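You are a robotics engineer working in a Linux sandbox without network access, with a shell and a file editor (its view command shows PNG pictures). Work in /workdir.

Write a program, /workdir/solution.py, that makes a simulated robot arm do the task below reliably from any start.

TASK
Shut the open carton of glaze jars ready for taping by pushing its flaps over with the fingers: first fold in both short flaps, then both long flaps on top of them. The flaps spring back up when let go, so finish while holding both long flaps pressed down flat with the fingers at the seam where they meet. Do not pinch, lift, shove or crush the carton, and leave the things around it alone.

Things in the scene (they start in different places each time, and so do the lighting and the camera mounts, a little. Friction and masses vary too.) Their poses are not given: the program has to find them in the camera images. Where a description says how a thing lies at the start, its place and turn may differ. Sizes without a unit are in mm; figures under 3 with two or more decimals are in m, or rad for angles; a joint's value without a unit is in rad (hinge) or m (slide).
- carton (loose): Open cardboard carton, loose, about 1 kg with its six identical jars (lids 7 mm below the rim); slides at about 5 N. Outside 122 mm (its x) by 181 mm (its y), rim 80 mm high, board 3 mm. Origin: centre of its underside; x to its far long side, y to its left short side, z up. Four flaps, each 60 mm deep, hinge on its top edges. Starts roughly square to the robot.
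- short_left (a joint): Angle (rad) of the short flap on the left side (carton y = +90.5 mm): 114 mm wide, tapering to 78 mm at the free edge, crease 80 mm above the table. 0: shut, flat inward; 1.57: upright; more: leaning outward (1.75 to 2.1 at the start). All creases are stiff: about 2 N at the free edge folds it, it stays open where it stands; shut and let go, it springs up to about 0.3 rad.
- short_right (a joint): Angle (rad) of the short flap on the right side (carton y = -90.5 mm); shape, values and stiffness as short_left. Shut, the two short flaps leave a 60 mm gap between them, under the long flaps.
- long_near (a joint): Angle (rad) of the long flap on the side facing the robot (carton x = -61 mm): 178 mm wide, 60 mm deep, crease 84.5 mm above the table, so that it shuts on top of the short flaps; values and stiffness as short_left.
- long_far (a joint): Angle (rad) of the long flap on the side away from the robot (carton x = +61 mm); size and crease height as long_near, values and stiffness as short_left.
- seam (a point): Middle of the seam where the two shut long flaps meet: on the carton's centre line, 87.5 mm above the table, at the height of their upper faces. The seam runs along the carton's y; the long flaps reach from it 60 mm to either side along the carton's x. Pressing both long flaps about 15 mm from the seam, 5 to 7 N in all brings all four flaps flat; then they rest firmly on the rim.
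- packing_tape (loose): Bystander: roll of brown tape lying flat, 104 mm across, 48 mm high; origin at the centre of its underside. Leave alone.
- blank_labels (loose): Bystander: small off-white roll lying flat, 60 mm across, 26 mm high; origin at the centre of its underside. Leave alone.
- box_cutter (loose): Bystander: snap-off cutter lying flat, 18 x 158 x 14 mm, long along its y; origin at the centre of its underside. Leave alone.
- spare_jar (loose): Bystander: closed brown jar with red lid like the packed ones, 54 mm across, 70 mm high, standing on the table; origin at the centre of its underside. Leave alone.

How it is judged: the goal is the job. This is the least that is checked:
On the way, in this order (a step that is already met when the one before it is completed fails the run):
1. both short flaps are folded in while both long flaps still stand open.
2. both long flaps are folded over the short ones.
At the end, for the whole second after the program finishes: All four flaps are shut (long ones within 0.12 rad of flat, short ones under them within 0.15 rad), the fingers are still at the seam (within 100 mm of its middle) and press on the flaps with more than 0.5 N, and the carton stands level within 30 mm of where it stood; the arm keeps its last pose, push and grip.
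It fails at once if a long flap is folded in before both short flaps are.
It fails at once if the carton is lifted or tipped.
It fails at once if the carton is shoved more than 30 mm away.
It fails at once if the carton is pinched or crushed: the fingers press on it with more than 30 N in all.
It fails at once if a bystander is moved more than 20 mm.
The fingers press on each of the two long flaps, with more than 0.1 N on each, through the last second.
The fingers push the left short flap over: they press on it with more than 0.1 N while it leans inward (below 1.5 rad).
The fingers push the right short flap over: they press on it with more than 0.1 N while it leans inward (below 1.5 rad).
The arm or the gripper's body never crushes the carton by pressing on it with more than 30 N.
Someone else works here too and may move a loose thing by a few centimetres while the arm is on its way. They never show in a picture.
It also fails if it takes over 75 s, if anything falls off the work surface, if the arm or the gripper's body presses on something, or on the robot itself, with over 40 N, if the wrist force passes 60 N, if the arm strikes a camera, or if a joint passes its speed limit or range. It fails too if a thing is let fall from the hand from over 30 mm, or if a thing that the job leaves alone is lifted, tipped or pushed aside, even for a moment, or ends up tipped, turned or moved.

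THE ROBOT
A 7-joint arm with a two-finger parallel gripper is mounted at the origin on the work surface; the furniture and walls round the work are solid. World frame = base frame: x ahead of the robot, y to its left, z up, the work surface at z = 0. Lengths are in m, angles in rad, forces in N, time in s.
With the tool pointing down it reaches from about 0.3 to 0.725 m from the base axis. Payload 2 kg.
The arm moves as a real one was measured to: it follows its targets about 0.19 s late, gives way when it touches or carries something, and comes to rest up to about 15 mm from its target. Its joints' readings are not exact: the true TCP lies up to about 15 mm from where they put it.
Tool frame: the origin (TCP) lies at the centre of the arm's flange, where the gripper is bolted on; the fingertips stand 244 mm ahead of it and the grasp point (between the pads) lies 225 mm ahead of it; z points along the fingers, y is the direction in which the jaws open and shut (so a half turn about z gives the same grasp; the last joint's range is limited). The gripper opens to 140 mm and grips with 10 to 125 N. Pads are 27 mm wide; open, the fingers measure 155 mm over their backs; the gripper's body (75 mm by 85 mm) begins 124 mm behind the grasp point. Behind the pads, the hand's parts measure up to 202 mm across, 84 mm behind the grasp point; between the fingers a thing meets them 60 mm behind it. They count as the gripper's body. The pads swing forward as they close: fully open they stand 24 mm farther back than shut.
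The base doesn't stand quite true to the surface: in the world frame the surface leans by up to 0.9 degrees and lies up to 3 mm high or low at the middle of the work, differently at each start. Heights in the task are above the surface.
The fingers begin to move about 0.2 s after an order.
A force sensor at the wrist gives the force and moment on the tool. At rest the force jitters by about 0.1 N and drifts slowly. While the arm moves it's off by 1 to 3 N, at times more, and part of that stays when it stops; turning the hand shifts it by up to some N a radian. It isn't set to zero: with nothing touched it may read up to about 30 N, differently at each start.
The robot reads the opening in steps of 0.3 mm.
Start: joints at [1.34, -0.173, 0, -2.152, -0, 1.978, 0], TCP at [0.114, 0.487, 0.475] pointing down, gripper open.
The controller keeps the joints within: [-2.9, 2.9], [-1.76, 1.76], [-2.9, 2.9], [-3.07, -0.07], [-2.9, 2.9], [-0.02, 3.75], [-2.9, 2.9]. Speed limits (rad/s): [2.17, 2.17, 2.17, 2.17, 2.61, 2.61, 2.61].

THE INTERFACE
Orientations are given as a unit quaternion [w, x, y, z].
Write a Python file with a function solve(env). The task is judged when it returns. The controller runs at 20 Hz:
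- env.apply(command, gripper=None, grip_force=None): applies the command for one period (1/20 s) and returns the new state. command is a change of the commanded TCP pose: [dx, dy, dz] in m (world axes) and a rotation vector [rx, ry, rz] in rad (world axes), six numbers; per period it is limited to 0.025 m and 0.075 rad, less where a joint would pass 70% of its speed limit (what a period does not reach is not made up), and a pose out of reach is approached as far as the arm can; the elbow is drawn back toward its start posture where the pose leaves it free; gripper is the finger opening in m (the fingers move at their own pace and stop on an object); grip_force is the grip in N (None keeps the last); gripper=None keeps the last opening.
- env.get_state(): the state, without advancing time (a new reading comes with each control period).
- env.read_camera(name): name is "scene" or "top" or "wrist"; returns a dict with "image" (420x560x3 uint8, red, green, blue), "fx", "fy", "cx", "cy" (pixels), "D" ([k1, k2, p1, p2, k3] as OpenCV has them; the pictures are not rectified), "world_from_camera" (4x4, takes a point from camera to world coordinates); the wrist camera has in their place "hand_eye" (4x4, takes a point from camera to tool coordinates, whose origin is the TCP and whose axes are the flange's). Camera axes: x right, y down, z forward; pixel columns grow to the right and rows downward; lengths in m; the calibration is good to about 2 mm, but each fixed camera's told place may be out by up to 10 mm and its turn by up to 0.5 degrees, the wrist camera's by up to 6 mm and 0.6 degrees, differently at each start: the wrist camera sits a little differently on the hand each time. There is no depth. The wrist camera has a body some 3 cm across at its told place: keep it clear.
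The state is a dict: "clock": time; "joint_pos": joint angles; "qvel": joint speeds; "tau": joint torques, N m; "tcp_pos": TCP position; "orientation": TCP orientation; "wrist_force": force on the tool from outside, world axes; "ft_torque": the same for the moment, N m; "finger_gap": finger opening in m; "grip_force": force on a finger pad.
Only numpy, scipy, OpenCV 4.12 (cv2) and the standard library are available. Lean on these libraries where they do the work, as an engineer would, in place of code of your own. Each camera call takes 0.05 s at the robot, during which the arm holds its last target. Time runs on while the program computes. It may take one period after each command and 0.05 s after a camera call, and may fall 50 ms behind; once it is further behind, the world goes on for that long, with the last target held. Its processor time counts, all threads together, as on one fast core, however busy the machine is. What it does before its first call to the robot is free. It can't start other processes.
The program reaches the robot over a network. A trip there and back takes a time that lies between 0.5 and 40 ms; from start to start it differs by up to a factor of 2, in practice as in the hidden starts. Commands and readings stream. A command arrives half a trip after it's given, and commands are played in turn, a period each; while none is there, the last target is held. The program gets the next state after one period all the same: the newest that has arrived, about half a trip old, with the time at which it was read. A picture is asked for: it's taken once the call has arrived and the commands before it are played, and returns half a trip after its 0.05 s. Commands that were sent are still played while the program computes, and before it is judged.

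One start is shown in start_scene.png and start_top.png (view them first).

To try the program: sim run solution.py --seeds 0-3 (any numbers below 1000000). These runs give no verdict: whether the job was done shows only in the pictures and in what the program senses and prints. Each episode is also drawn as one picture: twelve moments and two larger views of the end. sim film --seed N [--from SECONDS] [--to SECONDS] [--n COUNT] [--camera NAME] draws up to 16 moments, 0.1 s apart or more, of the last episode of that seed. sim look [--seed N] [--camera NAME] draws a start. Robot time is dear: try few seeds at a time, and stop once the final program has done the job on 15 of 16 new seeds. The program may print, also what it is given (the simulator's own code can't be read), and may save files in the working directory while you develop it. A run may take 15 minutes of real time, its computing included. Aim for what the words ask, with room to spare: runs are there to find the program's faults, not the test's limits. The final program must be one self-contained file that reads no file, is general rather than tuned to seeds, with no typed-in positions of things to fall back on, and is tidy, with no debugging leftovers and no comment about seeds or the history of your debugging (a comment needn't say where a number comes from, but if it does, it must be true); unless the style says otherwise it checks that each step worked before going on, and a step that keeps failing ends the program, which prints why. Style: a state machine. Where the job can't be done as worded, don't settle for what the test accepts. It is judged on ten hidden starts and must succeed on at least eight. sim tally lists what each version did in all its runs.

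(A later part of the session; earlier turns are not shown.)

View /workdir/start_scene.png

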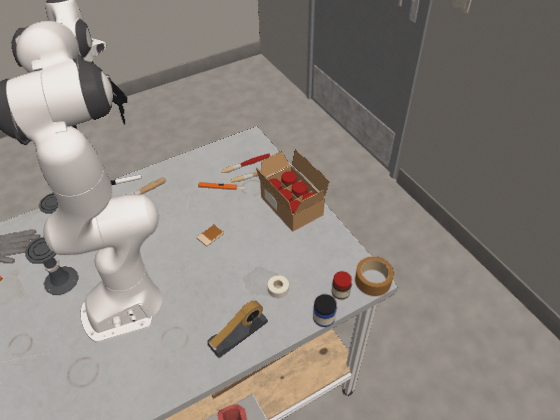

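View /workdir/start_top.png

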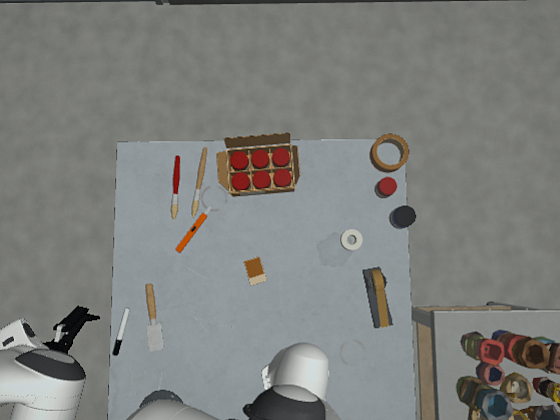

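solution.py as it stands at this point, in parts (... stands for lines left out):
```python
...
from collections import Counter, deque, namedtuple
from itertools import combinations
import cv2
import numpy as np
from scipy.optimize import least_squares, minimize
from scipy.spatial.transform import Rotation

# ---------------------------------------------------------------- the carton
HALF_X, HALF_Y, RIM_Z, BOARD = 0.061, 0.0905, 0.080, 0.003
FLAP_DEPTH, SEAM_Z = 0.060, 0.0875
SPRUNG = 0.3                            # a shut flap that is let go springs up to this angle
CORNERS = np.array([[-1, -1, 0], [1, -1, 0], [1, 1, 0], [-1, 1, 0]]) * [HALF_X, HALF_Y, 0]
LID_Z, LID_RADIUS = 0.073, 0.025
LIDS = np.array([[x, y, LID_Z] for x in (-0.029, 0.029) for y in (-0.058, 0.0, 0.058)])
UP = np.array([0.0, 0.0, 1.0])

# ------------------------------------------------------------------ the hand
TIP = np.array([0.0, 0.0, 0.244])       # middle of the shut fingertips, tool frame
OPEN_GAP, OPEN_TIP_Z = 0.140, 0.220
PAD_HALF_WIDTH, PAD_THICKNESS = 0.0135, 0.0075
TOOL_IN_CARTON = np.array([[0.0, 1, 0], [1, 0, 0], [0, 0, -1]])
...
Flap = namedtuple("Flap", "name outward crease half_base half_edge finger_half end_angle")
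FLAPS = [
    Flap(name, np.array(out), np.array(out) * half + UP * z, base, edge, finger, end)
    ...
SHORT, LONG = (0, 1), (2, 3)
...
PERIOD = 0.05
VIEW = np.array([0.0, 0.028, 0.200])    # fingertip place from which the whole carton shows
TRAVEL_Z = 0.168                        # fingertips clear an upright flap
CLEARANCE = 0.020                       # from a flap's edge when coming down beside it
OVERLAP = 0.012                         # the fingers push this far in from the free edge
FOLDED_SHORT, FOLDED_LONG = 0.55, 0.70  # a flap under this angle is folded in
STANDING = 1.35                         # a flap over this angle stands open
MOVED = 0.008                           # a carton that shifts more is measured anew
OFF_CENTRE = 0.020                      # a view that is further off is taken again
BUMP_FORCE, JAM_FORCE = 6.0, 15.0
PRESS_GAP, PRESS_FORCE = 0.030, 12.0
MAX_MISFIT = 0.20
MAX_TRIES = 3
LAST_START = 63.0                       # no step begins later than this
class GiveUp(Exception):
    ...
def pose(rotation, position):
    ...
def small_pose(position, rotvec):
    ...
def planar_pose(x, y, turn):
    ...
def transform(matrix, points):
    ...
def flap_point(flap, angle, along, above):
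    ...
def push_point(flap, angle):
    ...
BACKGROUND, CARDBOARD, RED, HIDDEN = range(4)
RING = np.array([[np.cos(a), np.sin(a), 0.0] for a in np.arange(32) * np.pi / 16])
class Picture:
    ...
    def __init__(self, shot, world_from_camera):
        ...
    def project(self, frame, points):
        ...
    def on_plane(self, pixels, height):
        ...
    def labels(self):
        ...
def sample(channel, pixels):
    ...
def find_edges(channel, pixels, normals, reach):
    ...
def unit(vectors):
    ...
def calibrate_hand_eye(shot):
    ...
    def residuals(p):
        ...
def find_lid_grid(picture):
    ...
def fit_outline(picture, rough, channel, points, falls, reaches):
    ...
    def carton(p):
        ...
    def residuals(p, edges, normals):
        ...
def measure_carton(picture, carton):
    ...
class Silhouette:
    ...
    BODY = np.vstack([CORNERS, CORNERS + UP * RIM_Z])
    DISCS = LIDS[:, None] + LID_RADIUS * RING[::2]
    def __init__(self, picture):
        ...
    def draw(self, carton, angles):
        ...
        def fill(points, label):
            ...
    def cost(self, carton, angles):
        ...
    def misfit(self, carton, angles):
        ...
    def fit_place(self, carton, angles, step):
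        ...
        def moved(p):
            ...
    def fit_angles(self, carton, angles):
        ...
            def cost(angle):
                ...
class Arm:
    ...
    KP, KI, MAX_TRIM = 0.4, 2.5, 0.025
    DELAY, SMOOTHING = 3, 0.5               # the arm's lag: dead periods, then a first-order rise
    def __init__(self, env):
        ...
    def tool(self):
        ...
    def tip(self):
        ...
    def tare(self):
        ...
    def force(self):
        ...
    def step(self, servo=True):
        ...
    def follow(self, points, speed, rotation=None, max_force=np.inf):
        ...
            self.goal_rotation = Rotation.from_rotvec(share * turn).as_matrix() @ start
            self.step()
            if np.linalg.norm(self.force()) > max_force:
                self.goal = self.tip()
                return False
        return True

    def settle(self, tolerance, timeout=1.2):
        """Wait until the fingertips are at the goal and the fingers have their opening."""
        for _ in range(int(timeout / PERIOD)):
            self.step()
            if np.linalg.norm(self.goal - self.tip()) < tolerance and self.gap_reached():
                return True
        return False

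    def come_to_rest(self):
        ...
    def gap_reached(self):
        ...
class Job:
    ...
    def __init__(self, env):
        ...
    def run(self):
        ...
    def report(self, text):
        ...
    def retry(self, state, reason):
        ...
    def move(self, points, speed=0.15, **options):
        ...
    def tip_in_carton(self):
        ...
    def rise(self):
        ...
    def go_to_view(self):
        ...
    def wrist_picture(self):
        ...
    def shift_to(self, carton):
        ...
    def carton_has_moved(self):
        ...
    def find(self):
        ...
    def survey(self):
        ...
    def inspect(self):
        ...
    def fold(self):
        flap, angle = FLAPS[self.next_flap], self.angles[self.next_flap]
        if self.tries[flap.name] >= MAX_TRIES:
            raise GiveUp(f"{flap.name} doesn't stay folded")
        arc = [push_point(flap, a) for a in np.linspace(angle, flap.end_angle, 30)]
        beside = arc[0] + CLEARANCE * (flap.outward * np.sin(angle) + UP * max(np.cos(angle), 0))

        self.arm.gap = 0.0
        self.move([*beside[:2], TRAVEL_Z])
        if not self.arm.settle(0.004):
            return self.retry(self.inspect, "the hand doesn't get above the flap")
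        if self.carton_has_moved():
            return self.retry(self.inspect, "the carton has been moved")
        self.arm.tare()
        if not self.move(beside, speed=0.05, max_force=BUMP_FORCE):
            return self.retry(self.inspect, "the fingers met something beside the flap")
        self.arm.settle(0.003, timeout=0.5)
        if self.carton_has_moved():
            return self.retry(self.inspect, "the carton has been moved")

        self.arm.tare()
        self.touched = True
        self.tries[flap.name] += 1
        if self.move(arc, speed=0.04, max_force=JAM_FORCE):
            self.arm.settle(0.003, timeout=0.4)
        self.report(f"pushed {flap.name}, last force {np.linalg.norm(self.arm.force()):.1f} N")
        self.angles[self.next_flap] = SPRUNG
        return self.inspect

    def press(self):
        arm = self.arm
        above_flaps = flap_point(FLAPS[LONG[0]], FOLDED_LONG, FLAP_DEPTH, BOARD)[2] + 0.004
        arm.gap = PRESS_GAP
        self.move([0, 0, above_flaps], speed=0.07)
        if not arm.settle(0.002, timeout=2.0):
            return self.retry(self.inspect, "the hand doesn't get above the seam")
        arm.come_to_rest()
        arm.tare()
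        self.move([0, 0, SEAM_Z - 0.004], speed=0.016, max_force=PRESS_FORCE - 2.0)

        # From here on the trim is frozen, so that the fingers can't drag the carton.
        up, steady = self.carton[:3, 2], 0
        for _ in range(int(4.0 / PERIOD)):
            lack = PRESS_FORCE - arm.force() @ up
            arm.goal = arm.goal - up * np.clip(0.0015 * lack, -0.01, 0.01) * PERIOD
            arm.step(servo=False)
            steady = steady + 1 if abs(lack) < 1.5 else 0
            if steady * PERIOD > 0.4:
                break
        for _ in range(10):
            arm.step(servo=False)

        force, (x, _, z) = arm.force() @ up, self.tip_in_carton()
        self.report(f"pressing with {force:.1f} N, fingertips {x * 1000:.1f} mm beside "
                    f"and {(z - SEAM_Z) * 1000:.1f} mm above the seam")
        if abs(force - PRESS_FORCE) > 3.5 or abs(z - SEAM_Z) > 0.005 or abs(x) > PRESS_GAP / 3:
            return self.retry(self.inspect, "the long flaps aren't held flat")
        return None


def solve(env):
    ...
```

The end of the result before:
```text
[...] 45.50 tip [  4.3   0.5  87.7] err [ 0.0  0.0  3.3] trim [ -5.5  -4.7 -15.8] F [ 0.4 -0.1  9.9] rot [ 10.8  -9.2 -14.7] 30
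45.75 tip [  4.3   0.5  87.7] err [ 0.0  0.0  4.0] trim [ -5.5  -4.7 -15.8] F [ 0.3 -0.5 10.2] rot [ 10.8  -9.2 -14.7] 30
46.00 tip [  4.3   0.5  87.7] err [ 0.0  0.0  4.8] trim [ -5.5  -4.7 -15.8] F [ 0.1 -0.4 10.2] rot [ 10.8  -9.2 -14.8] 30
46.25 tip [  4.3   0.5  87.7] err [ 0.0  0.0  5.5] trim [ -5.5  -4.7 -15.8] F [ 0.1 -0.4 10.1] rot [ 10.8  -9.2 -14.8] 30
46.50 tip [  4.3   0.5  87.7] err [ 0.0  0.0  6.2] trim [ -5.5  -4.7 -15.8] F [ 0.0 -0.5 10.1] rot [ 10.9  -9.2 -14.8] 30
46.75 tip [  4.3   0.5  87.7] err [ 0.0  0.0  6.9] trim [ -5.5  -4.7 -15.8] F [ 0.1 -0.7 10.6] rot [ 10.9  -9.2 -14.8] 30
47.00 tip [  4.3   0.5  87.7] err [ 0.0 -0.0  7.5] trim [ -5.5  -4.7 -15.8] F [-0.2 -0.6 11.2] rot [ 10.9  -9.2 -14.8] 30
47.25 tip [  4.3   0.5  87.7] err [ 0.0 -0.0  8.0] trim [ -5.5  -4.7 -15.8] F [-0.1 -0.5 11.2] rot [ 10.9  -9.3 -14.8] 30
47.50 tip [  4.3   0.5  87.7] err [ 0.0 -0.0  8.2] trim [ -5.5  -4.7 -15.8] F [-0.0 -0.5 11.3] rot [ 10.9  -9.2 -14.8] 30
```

```bash
cd /workdir; python3 - <<'E'
s=open('solution.py').read()
def rep(a,b):
    global s
    assert s.count(a)==1,a
    s=s.replace(a,b)
rep("self.arm.settle(0.004)","self.arm.settle(0.006)")
rep("arm.settle(0.002, timeout=2.0)","arm.settle(0.0025)")
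rep("timeout=1.2","timeout=2.5")
rep("LID_Z, LID_RADIUS = 0.073, 0.025\n","LID_Z, LID_RADIUS = 0.073, 0.025         # the lids' size and spacing were measured in pictures\n".replace("0.025         #","0.025        #"))
open('solution.py','w').write(s)
E
sed -n '20,70p;335,560p' solution.py; sim run solution.py --seeds 2000-2007 | grep -v -e 'flaps at' -e pushed -e printed
```

```text

import cv2
import numpy as np
from scipy.optimize import least_squares, minimize
from scipy.spatial.transform import Rotation

# ---------------------------------------------------------------- the carton
HALF_X, HALF_Y, RIM_Z, BOARD = 0.061, 0.0905, 0.080, 0.003
FLAP_DEPTH, SEAM_Z = 0.060, 0.0875
SPRUNG = 0.3                            # a shut flap that is let go springs up to this angle
CORNERS = np.array([[-1, -1, 0], [1, -1, 0], [1, 1, 0], [-1, 1, 0]]) * [HALF_X, HALF_Y, 0]
LID_Z, LID_RADIUS = 0.073, 0.025        # the lids' size and spacing were measured in pictures
LIDS = np.array([[x, y, LID_Z] for x in (-0.029, 0.029) for y in (-0.058, 0.0, 0.058)])
UP = np.array([0.0, 0.0, 1.0])

# ------------------------------------------------------------------ the hand
TIP = np.array([0.0, 0.0, 0.244])       # middle of the shut fingertips, tool frame
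OPEN_GAP, OPEN_TIP_Z = 0.140, 0.220
PAD_HALF_WIDTH, PAD_THICKNESS = 0.0135, 0.0075
TOOL_IN_CARTON = np.array([[0.0, 1, 0], [1, 0, 0], [0, 0, -1]])

# finger_half: from the middle of the shut fingers to the face that meets this flap
Flap = namedtuple("Flap", "name outward crease half_base half_edge finger_half end_angle")
FLAPS = [
    Flap(name, np.array(out), np.array(out) * half + UP * z, base, edge, finger, end)
    for name, out, half, z, base, edge, finger, end in (
        ("short_left", (0, 1, 0), HALF_Y, RIM_Z, 0.057, 0.039, PAD_HALF_WIDTH, 0.15),
        ("short_right", (0, -1, 0), HALF_Y, RIM_Z, 0.057, 0.039, PAD_HALF_WIDTH, 0.15),
        ("long_near", (-1, 0, 0), HALF_X, 0.0845, 0.089, 0.089, PAD_THICKNESS, 0.30),
        ("long_far", (1, 0, 0), HALF_X, 0.0845, 0.089, 0.089, PAD_THICKNESS, 0.30),
    )
]
SHORT, LONG = (0, 1), (2, 3)

# ------------------------------------------------------------------ the plan
PERIOD = 0.05
VIEW = np.array([0.0, 0.028, 0.200])    # fingertip place from which the whole carton shows
TRAVEL_Z = 0.168                        # fingertips clear an upright flap
CLEARANCE = 0.020                       # from a flap's edge when coming down beside it
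OVERLAP = 0.012                         # the fingers push this far in from the free edge
FOLDED_SHORT, FOLDED_LONG = 0.55, 0.70  # a flap under this angle is folded in
STANDING = 1.35                         # a flap over this angle stands open
MOVED = 0.008                           # a carton that shifts more is measured anew
OFF_CENTRE = 0.020                      # a view that is further off is taken again
BUMP_FORCE, JAM_FORCE = 6.0, 15.0
PRESS_GAP, PRESS_FORCE = 0.030, 12.0
MAX_MISFIT = 0.20
MAX_TRIES = 3
LAST_START = 63.0                       # no step begins later than this


        self.past_goals = deque([self.goal], maxlen=self.DELAY + 1)
        self.integral, self.trim = np.zeros(3), np.zeros(3)
        self.gap = OPEN_GAP
        self.forces = [self.state["wrist_force"]]
        self.tare()

    def tool(self):
        rotation = Rotation.from_quat(self.state["orientation"], scalar_first=True)
        return pose(rotation.as_matrix(), self.state["tcp_pos"])

    def tip(self):
        return transform(self.tool(), TIP)

    def tare(self):
        self.force_zero = np.mean(self.forces[-4:], axis=0)

    def force(self):
        return np.mean(self.forces[-3:], axis=0) - self.force_zero

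    def step(self, servo=True):
        """One period toward the goal; without `servo` the trim is left as it is."""
        if servo:
            error = self.expected - self.tip()
            self.integral = np.clip(self.integral + self.KI * PERIOD * error, -self.MAX_TRIM, self.MAX_TRIM)
            self.trim = self.integral + self.KP * error
        target = pose(self.goal_rotation, self.goal + self.trim - self.goal_rotation @ TIP)
        turn = Rotation.from_matrix(target[:3, :3] @ self.sent[:3, :3].T).as_rotvec()
        self.state = self.env.apply(np.r_[target[:3, 3] - self.sent[:3, 3], turn], gripper=self.gap)
        self.sent = target
        self.past_goals.append(self.goal)
        self.expected += self.SMOOTHING * (self.past_goals[0] - self.expected)
        self.forces.append(self.state["wrist_force"])

    def follow(self, points, speed, rotation=None, max_force=np.inf):
        """Run through the points at a mean speed. False if stopped by too great a force."""
        path = np.vstack([self.goal, points])
        length = np.r_[0, np.cumsum(np.linalg.norm(np.diff(path, axis=0), axis=1))]
        start = self.goal_rotation
        turn = np.zeros(3) if rotation is None else Rotation.from_matrix(rotation @ start.T).as_rotvec()
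        duration = max(length[-1] / speed, np.linalg.norm(turn) / 0.6, 3.0 * np.sqrt(length[-1]), 0.2)
        for t in np.linspace(0, 1, int(duration / PERIOD) + 1)[1:]:
            share = t * t * (3 - 2 * t)
            self.goal = np.array([np.interp(share * length[-1], length, axis) for axis in path.T])
            self.goal_rotation = Rotation.from_rotvec(share * turn).as_matrix() @ start
            self.step()
            if np.linalg.norm(self.force()) > max_force:
                self.goal = self.tip()
                return False
        return True

    def settle(self, tolerance, timeout=2.5):
        """Wait until the fingertips are at the goal and the fingers have their opening."""
        for _ in range(int(timeout / PERIOD)):
            self.step()
            if np.linalg.norm(self.goal - self.tip()) < tolerance and self.gap_reached():
                return True
        return False

    def come_to_rest(self):
        tips = [self.tip()]
        for _ in range(30):
            self.step(servo=False)
            tips.append(self.tip())
            if len(tips) > 3 and np.linalg.norm(tips[-1] - tips[-4]) < 0.0006 and self.gap_reached():
                return

    def gap_reached(self):
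        return abs(self.state["finger_gap"] - self.gap) < 0.002


# ======================================================================= job
class Job:
    """Each state is a method that returns the next state, or None when the job is done."""

    def __init__(self, env):
        self.env, self.arm = env, Arm(env)
        self.hand_eye = None
        self.carton = None                  # world pose
        self.angles = [1.9] * len(FLAPS)    # as last seen, or as expected after a push
        self.next_flap = None
        self.touched = self.shorts_folded = False
        self.tries = Counter()

    def run(self):
        state = self.find
        while state is not None:
            if self.arm.state["clock"] > LAST_START:
                raise GiveUp(f"no time left to {state.__name__}")
            state = state()

    # -- helpers
    def report(self, text):
        print(f"{self.arm.state['clock']:5.1f} s  {text}")

    def retry(self, state, reason):
        self.tries[reason] += 1
        if self.tries[reason] >= MAX_TRIES:
            raise GiveUp(f"{reason} ({MAX_TRIES} times)")
        self.report(f"{reason}: going back to {state.__name__}")
        return state

    def move(self, points, speed=0.15, **options):
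        """Move the fingertips through points given in the carton's frame."""
        rotation = self.carton[:3, :3] @ TOOL_IN_CARTON
        return self.arm.follow(transform(self.carton, np.array(points)), speed, rotation, **options)

    def tip_in_carton(self):
        return transform(np.linalg.inv(self.carton), self.arm.tip())

    def rise(self):
        x, y, z = self.tip_in_carton()
        if z < TRAVEL_Z - 0.005:
            self.move([x, y, TRAVEL_Z])

    def go_to_view(self):
        self.rise()
        self.arm.gap = OPEN_GAP
        self.move(VIEW, speed=0.2)
        self.arm.come_to_rest()

    def wrist_picture(self):
        shot = self.env.read_camera("wrist")
        self.arm.state = self.env.get_state()
        return Picture(shot, self.arm.tool() @ self.hand_eye)

    def shift_to(self, carton):
        """How far the carton's corners would have moved to be at this pose."""
        shift = transform(carton, CORNERS) - transform(self.carton, CORNERS)
        return np.linalg.norm(shift, axis=1).max()

    def carton_has_moved(self):
        view = Silhouette(self.wrist_picture())
        found = view.fit_place(self.carton, self.angles, 0.01)
        gain = view.misfit(self.carton, self.angles) - view.misfit(found, self.angles)
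        return self.shift_to(found) > MOVED and gain > 0.05

    # -- states
    def find(self):
        if self.hand_eye is None:
            self.hand_eye = calibrate_hand_eye(self.env.read_camera("wrist"))
        if self.hand_eye is None:
            return self.retry(self.find, "the wrist camera doesn't show the fingertips")
        shot = self.env.read_camera("top")
        self.carton = find_lid_grid(Picture(shot, shot["world_from_camera"]))
        if self.carton is None:
            return self.retry(self.find, "the top camera doesn't show the carton's lids")
        return self.survey

    def survey(self):
        self.go_to_view()
        picture = self.wrist_picture()
        rough = find_lid_grid(picture)
        if rough is None:
            return self.retry(self.survey, "the wrist camera doesn't show the carton's lids")
        shift, self.carton = self.shift_to(rough), rough
        if shift > OFF_CENTRE:
            return self.retry(self.survey, "the carton is off the middle of the view")
        carton = measure_carton(picture, rough)
        if carton is None:
            return self.retry(self.survey, "the carton's rim can't be measured")
        self.carton = carton
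        self.report(f"carton at {np.round(carton[:3, 3], 3)}")
        return self.inspect

    def inspect(self):
        if np.linalg.norm(self.tip_in_carton() - VIEW) > OFF_CENTRE:
            self.go_to_view()
        view = Silhouette(self.wrist_picture())
        carton, angles = self.carton, self.angles
        for step in (0.015, 0.003):
            carton = view.fit_place(carton, angles, step)
            angles = view.fit_angles(carton, angles)
        misfit, shift = view.misfit(carton, angles), self.shift_to(carton)
        self.report(f"flaps at {np.round(angles, 2)}, carton shift {shift * 1000:.0f} mm, misfit {misfit:.2f}")
        if misfit > MAX_MISFIT:
            return self.retry(self.inspect if self.touched else self.survey,
                              "the picture doesn't fit the carton")
        self.carton, self.angles = carton, angles
        if shift > OFF_CENTRE:
            return self.retry(self.inspect, "the carton is off the middle of the picture")

        if not self.shorts_folded:
            if any(angles[i] < STANDING for i in LONG):
                return self.retry(self.inspect, "a long flap leans in before the short flaps are folded")
            self.shorts_folded = all(angles[i] < FOLDED_SHORT for i in SHORT)
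        if self.shorts_folded:
            waiting = [i for i in LONG if angles[i] > FOLDED_LONG]
        else:
            waiting = [i for i in SHORT if angles[i] >= FOLDED_SHORT]
        if not waiting:
            return self.press
        self.next_flap = waiting[0]
        return self.fold

    def fold(self):
        flap, angle = FLAPS[self.next_flap], self.angles[self.next_flap]
        if self.tries[flap.name] >= MAX_TRIES:
            raise GiveUp(f"{flap.name} doesn't stay folded")
        arc = [push_point(flap, a) for a in np.linspace(angle, flap.end_angle, 30)]
        beside = arc[0] + CLEARANCE * (flap.outward * np.sin(angle) + UP * max(np.cos(angle), 0))

        self.arm.gap = 0.0
        self.move([*beside[:2], TRAVEL_Z])
        if not self.arm.settle(0.006):
            return self.retry(self.inspect, "the hand doesn't get above the flap")
        if self.carton_has_moved():
            return self.retry(self.inspect, "the carton has been moved")
        self.arm.tare()
        if not self.move(beside, speed=0.05, max_force=BUMP_FORCE):
            return self.retry(self.inspect, "the fingers met something beside the flap")
        self.arm.settle(0.003, timeout=0.5)
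        if self.carton_has_moved():
            return self.retry(self.inspect, "the carton has been moved")

        self.arm.tare()
        self.touched = True
        self.tries[flap.name] += 1
        if self.move(arc, speed=0.04, max_force=JAM_FORCE):
            self.arm.settle(0.003, timeout=0.4)
        self.report(f"pushed {flap.name}, last force {np.linalg.norm(self.arm.force()):.1f} N")
        self.angles[self.next_flap] = SPRUNG
        return self.inspect

    def press(self):
        arm = self.arm
        above_flaps = flap_point(FLAPS[LONG[0]], FOLDED_LONG, FLAP_DEPTH, BOARD)[2] + 0.004
seed 2000: ran (39.63 s, 0.64 s of it while the program computed)
  peaks (forces smoothed over 0.04 s; joint_speed as a share of its limit): {'wrist_N': 10.5, 'joint_speed': 0.28}
      3.6 s  carton at [0.533 0.043 0.004]
     38.3 s  pressing with 10.9 N, fingertips 4.0 mm beside and -0.7 mm above the seam
     38.3 s  done: the carton is held shut
seed 2001: ran (43.61 s, 0.58 s of it while the program computed)
  peaks (forces smoothed over 0.04 s; joint_speed as a share of its limit): {'wrist_N': 12.21, 'joint_speed': 0.36}
      3.9 s  the carton is off the middle of the view: going back to survey
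      5.0 s  carton at [ 0.562 -0.031  0.   ]
     42.3 s  pressing with 11.4 N, fingertips 4.4 mm beside and -0.4 mm above the seam
     42.3 s  done: the carton is held shut
seed 2002: ran (42.43 s, 0.62 s of it while the program computed)
  peaks (forces smoothed over 0.04 s; joint_speed as a share of its limit): {'wrist_N': 11.2, 'joint_speed': 0.31}
      3.2 s  carton at [0.545 0.211 0.003]
     41.1 s  pressing with 11.3 N, fingertips 3.9 mm beside and -0.6 mm above the seam
     41.1 s  done: the carton is held shut
seed 2003: ran (39.74 s, 0.59 s of it while the program computed)
  peaks (forces smoothed over 0.04 s; joint_speed as a share of its limit): {'wrist_N': 11.31, 'joint_speed': 0.37}
      3.3 s  the carton is off the middle of the view: going back to survey
      4.4 s  carton at [ 0.504  0.062 -0.001]
     38.4 s  pressing with 11.2 N, fingertips 4.4 mm beside and -0.0 mm above the seam
     38.4 s  done: the carton is held shut
seed 2004: ran (38.91 s, 0.72 s of it while the program computed)
  peaks (forces smoothed over 0.04 s; joint_speed as a share of its limit): {'wrist_N': 11.3, 'joint_speed': 0.35}
      3.8 s  carton at [ 0.489 -0.067  0.004]
     37.6 s  pressing with 11.0 N, fingertips 4.1 mm beside and -0.4 mm above the seam
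     37.6 s  done: the carton is held shut
seed 2005: ran (39.08 s, 0.69 s of it while the program computed)
  peaks (forces smoothed over 0.04 s; joint_speed as a share of its limit): {'wrist_N': 10.97, 'joint_speed': 0.31}
      3.8 s  carton at [ 0.486 -0.069  0.001]
     37.8 s  pressing with 10.8 N, fingertips 4.1 mm beside and -0.3 mm above the seam
     37.8 s  done: the carton is held shut
seed 2006: ran (42.08 s, 0.59 s of it while the program computed)
  peaks (forces smoothed over 0.04 s; joint_speed as a share of its limit): {'wrist_N': 11.63, 'joint_speed': 0.34}
      3.6 s  carton at [ 0.552  0.061 -0.001]
     40.8 s  pressing with 11.4 N, fingertips 4.3 mm beside and 0.1 mm above the seam
     40.8 s  done: the carton is held shut
seed 2007: ran (38.6 s, 0.54 s of it while the program computed)
  peaks (forces smoothed over 0.04 s; joint_speed as a share of its limit): {'wrist_N': 11.25, 'joint_speed': 0.28}
      3.3 s  carton at [0.486 0.068 0.002]
     37.3 s  pressing with 10.7 N, fingertips 4.2 mm beside and -0.2 mm above the seam
     37.3 s  done: the carton is held shut
seed 2000 drawn, picture: /workdir/pics/film_23_2000.png
seed 2001 drawn, picture: /workdir/pics/film_23_2001.png
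seed 2002 drawn, picture: /workdir/pics/film_23_2002.png
seed 2003 drawn, picture: /workdir/pics/film_23_2003.png
seed 2004 drawn, picture: /workdir/pics/film_23_2004.png
seed 2005 drawn, picture: /workdir/pics/film_23_2005.png
seed 2006 drawn, picture: /workdir/pics/film_23_2006.png
seed 2007 drawn, picture: /workdir/pics/film_23_2007.png
8 run
```

```bash
cd /workdir; sim run solution.py --seeds 2008-2015 > data/final2.txt; grep -v -e 'flaps at' -e pushed -e printed data/final2.txt; grep -o 'shift [0-9]* mm' data/final2.txt | sort | uniq -c; python3 -c "
import cv2,numpy as np,glob
F=sorted(glob.glob('pics/film_*_20??.png'),key=lambda f:f[-8:]);print(len(F))
I=[cv2.imread(f) for f in F]
W=[cv2.resize(i[675:,:600],(450,338),interpolation=cv2.INTER_AREA) for i in I]
cv2.imwrite('m.png',np.vstack([np.hstack(W[i:i+4]) for i in range(0,16,4)]))
W=[np.hstack([i[:225,:300],i[225:450,:300],i[450:675,900:]]) for i in I]
cv2.imwrite('m2.png',np.vstack([np.hstack(W[i:i+2]) for i in range(0,16,2)]))
"; sim tally
```

View /workdir/m.png

View /workdir/m2.png

```text
seed 2008: ran (39.25 s, 0.57 s of it while the program computed)
  peaks (forces smoothed over 0.04 s; joint_speed as a share of its limit): {'wrist_N': 10.43, 'joint_speed': 0.3}
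      3.4 s  carton at [0.556 0.142 0.   ]
     37.9 s  pressing with 10.8 N, fingertips 4.0 mm beside and -0.8 mm above the seam
     37.9 s  done: the carton is held shut
seed 2009: ran (40.47 s, 0.66 s of it while the program computed)
  peaks (forces smoothed over 0.04 s; joint_speed as a share of its limit): {'wrist_N': 10.87, 'joint_speed': 0.3}
      3.7 s  the carton is off the middle of the view: going back to survey
      4.8 s  carton at [ 0.504 -0.031  0.002]
     39.1 s  pressing with 11.3 N, fingertips 4.3 mm beside and -0.3 mm above the seam
     39.1 s  done: the carton is held shut
seed 2010: ran (21.26 s, 0.55 s of it while the program computed)
  peaks (forces smoothed over 0.04 s; joint_speed as a share of its limit): {'wrist_N': 2.39, 'joint_speed': 0.31}
      3.3 s  the carton is off the middle of the view: going back to survey
      4.5 s  carton at [ 0.538  0.126 -0.   ]
     13.4 s  the carton has been moved: going back to inspect
     16.6 s  the carton has been moved: going back to inspect
     19.9 s  gave up: the carton has been moved (3 times)
seed 2011: ran (42.68 s, 0.63 s of it while the program computed)
  peaks (forces smoothed over 0.04 s; joint_speed as a share of its limit): {'wrist_N': 11.49, 'joint_speed': 0.33}
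      3.9 s  carton at [ 0.568 -0.017  0.001]
     41.4 s  pressing with 11.4 N, fingertips 4.0 mm beside and -0.5 mm above the seam
     41.4 s  done: the carton is held shut
seed 2012: ran (40.53 s, 0.61 s of it while the program computed)
  peaks (forces smoothed over 0.04 s; joint_speed as a share of its limit): {'wrist_N': 11.75, 'joint_speed': 0.3}
      3.8 s  carton at [0.583 0.046 0.002]
     39.2 s  pressing with 11.4 N, fingertips 4.1 mm beside and -1.0 mm above the seam
     39.2 s  done: the carton is held shut
seed 2013: ran (42.78 s, 0.63 s of it while the program computed)
  peaks (forces smoothed over 0.04 s; joint_speed as a share of its limit): {'wrist_N': 11.27, 'joint_speed': 0.34}
      3.8 s  carton at [0.575 0.019 0.002]
     41.5 s  pressing with 11.4 N, fingertips 4.3 mm beside and -0.2 mm above the seam
     41.5 s  done: the carton is held shut
seed 2014: ran (42.88 s, 0.65 s of it while the program computed)
  peaks (forces smoothed over 0.04 s; joint_speed as a share of its limit): {'wrist_N': 11.53, 'joint_speed': 0.31}
      3.5 s  carton at [0.567 0.125 0.004]
     41.6 s  pressing with 11.5 N, fingertips 4.2 mm beside and -0.8 mm above the seam
     41.6 s  done: the carton is held shut
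seed 2015: ran (40.02 s, 0.65 s of it while the program computed)
  peaks (forces smoothed over 0.04 s; joint_speed as a share of its limit): {'wrist_N': 11.27, 'joint_speed': 0.37}
      3.9 s  carton at [ 0.541 -0.042  0.001]
     38.7 s  pressing with 10.9 N, fingertips 4.1 mm beside and -0.8 mm above the seam
     38.7 s  done: the carton is held shut
seed 2008 drawn, picture: /workdir/pics/film_31_2008.png
seed 2009 drawn, picture: /workdir/pics/film_31_2009.png
seed 2010 drawn, picture: /workdir/pics/film_31_2010.png
seed 2011 drawn, picture: /workdir/pics/film_31_2011.png
seed 2012 drawn, picture: /workdir/pics/film_31_2012.png
seed 2013 drawn, picture: /workdir/pics/film_31_2013.png
seed 2014 drawn, picture: /workdir/pics/film_31_2014.png
seed 2015 drawn, picture: /workdir/pics/film_31_2015.png
8 run
     13 shift 0 mm
     23 shift 1 mm
      3 shift 2 mm
16
version 1, dev/dump.py: 1 runs, on seeds 1; peak wrist force 0 N, highest fall 0 mm, largest shift of a thing to be left alone 0 mm
version 2, dev/explore.py: 1 runs, on seeds 1; peak wrist force 1 N, highest fall 0 mm, largest shift of a thing to be left alone 0 mm
version 3, dev/logged.py: 1 runs, on seeds 1; peak wrist force 10 N, highest fall 0 mm, largest shift of a thing to be left alone 0 mm
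version 4, dev/logged.py: 4 runs, on seeds 2-5; peak wrist force 19 N, highest fall 0 mm, largest shift of a thing to be left alone 0 mm
version 5, dev/logged.py: 4 runs, on seeds 6-9; peak wrist force 12 N, highest fall 0 mm, largest shift of a thing to be left alone 0 mm
version 6, dev/logged.py: 4 runs, on seeds 105,111,120,135; peak wrist force 11 N, highest fall 0 mm, largest shift of a thing to be left alone 0 mm
version 7, solution.py as it stands: 16 runs, on seeds 2000-2015; peak wrist force 12 N, highest fall 0 mm, largest shift of a thing to be left alone 1 mm
```

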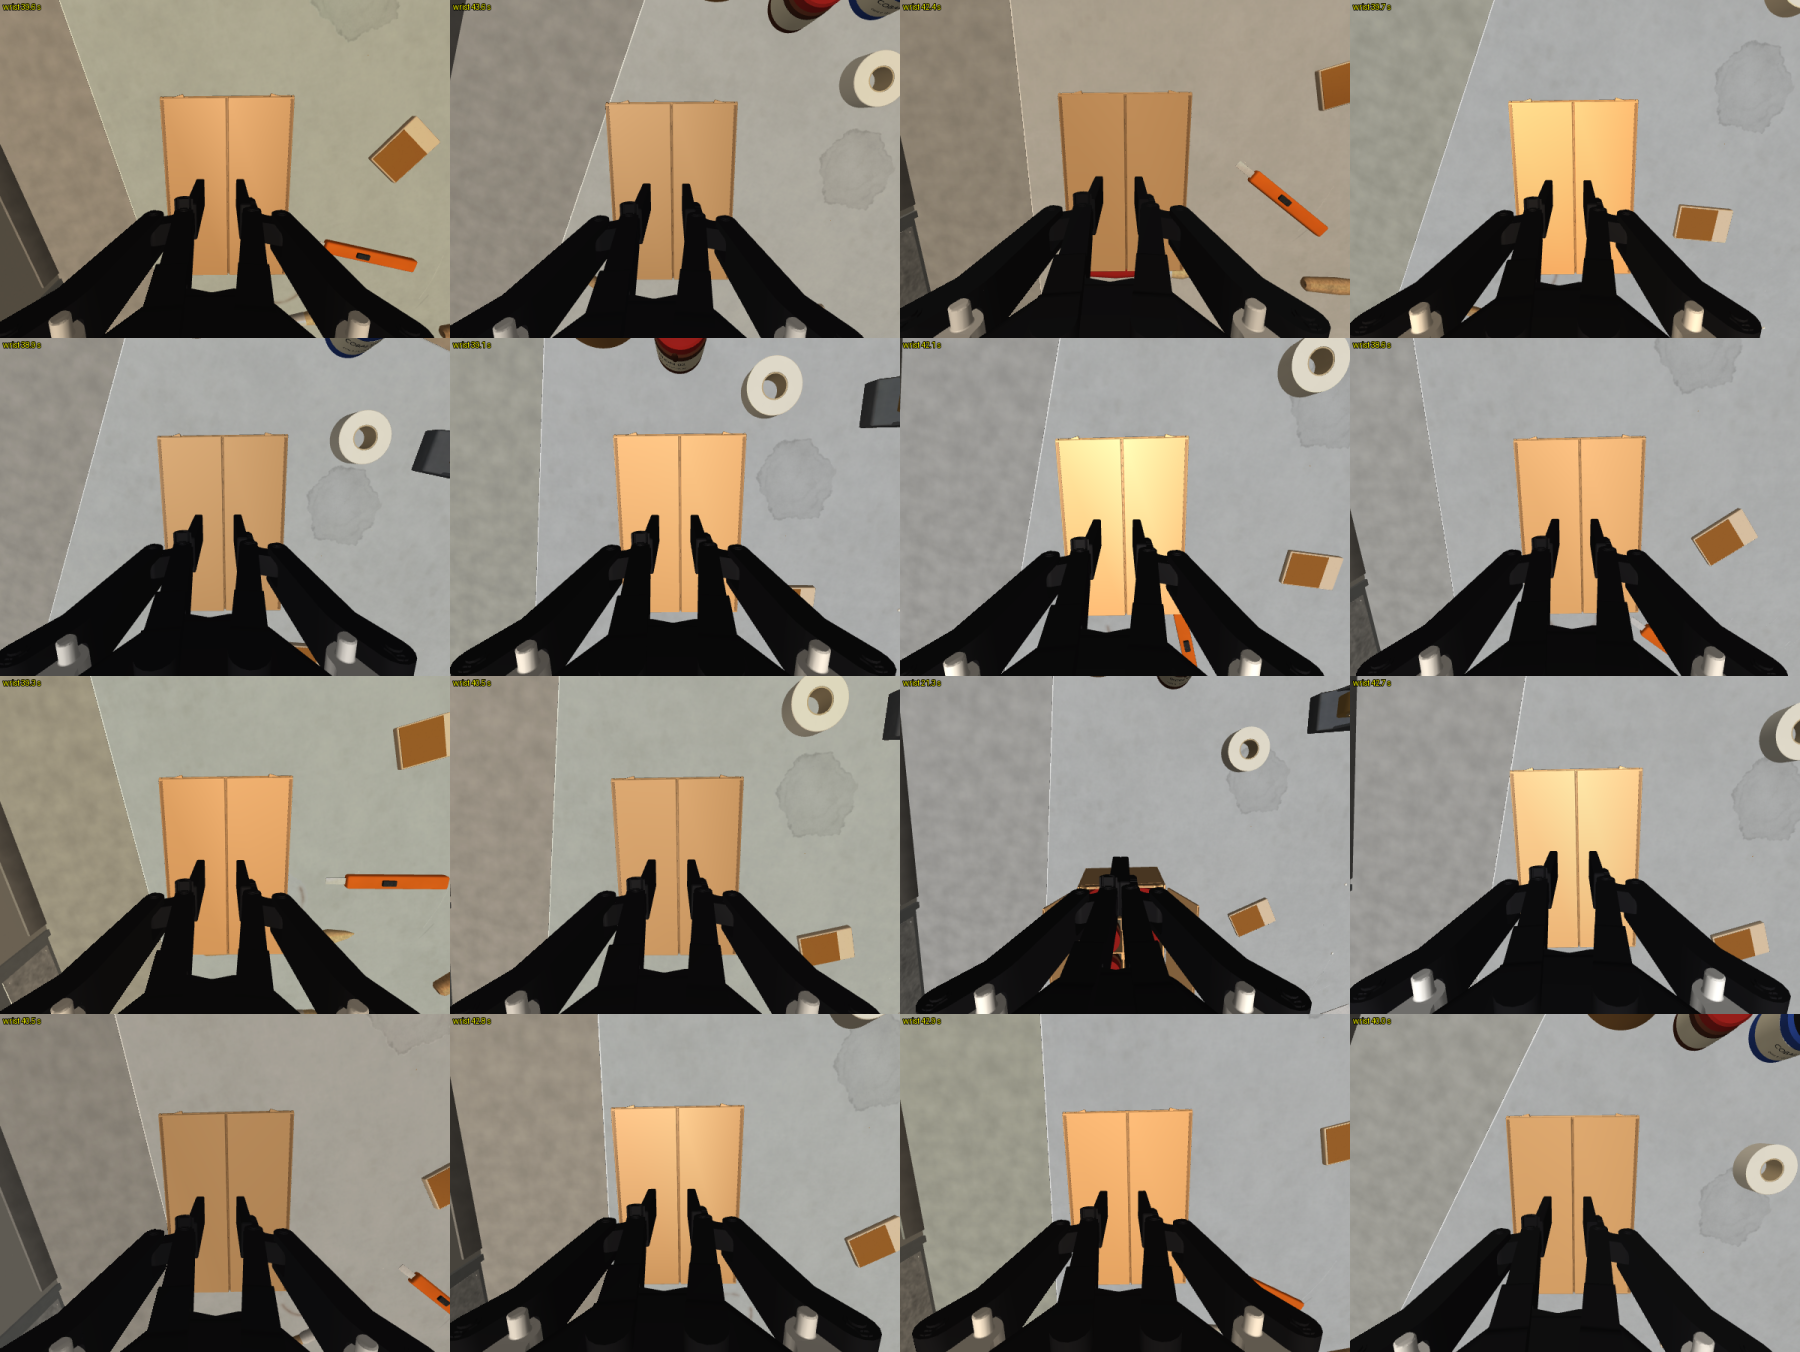

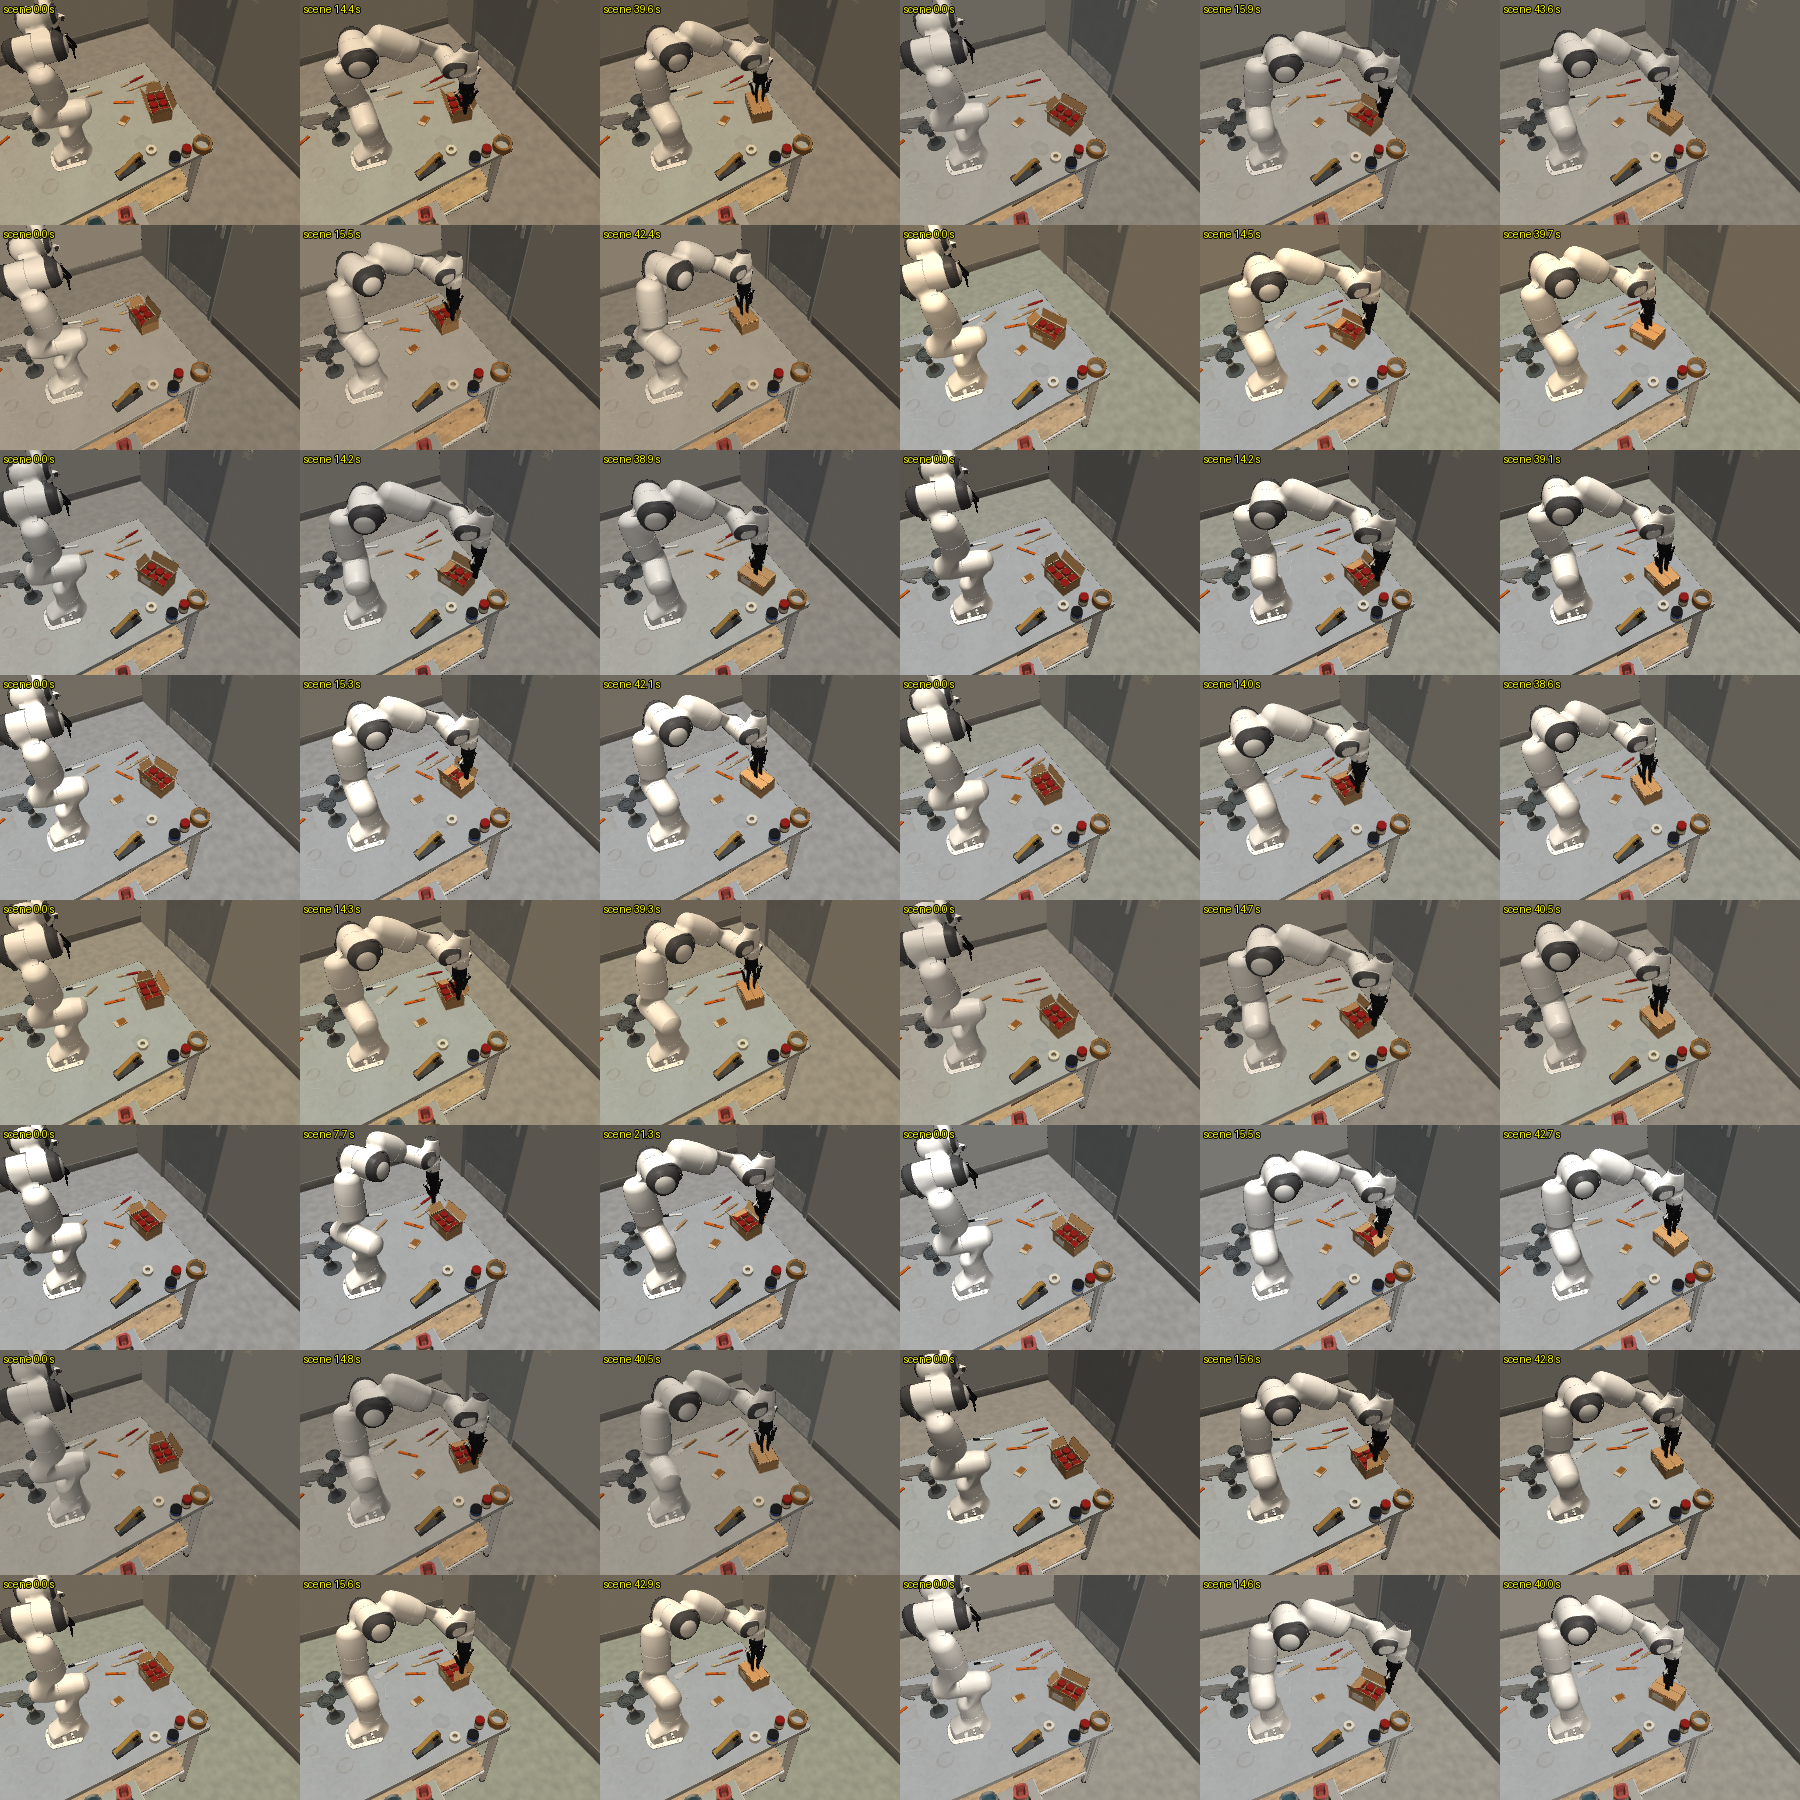

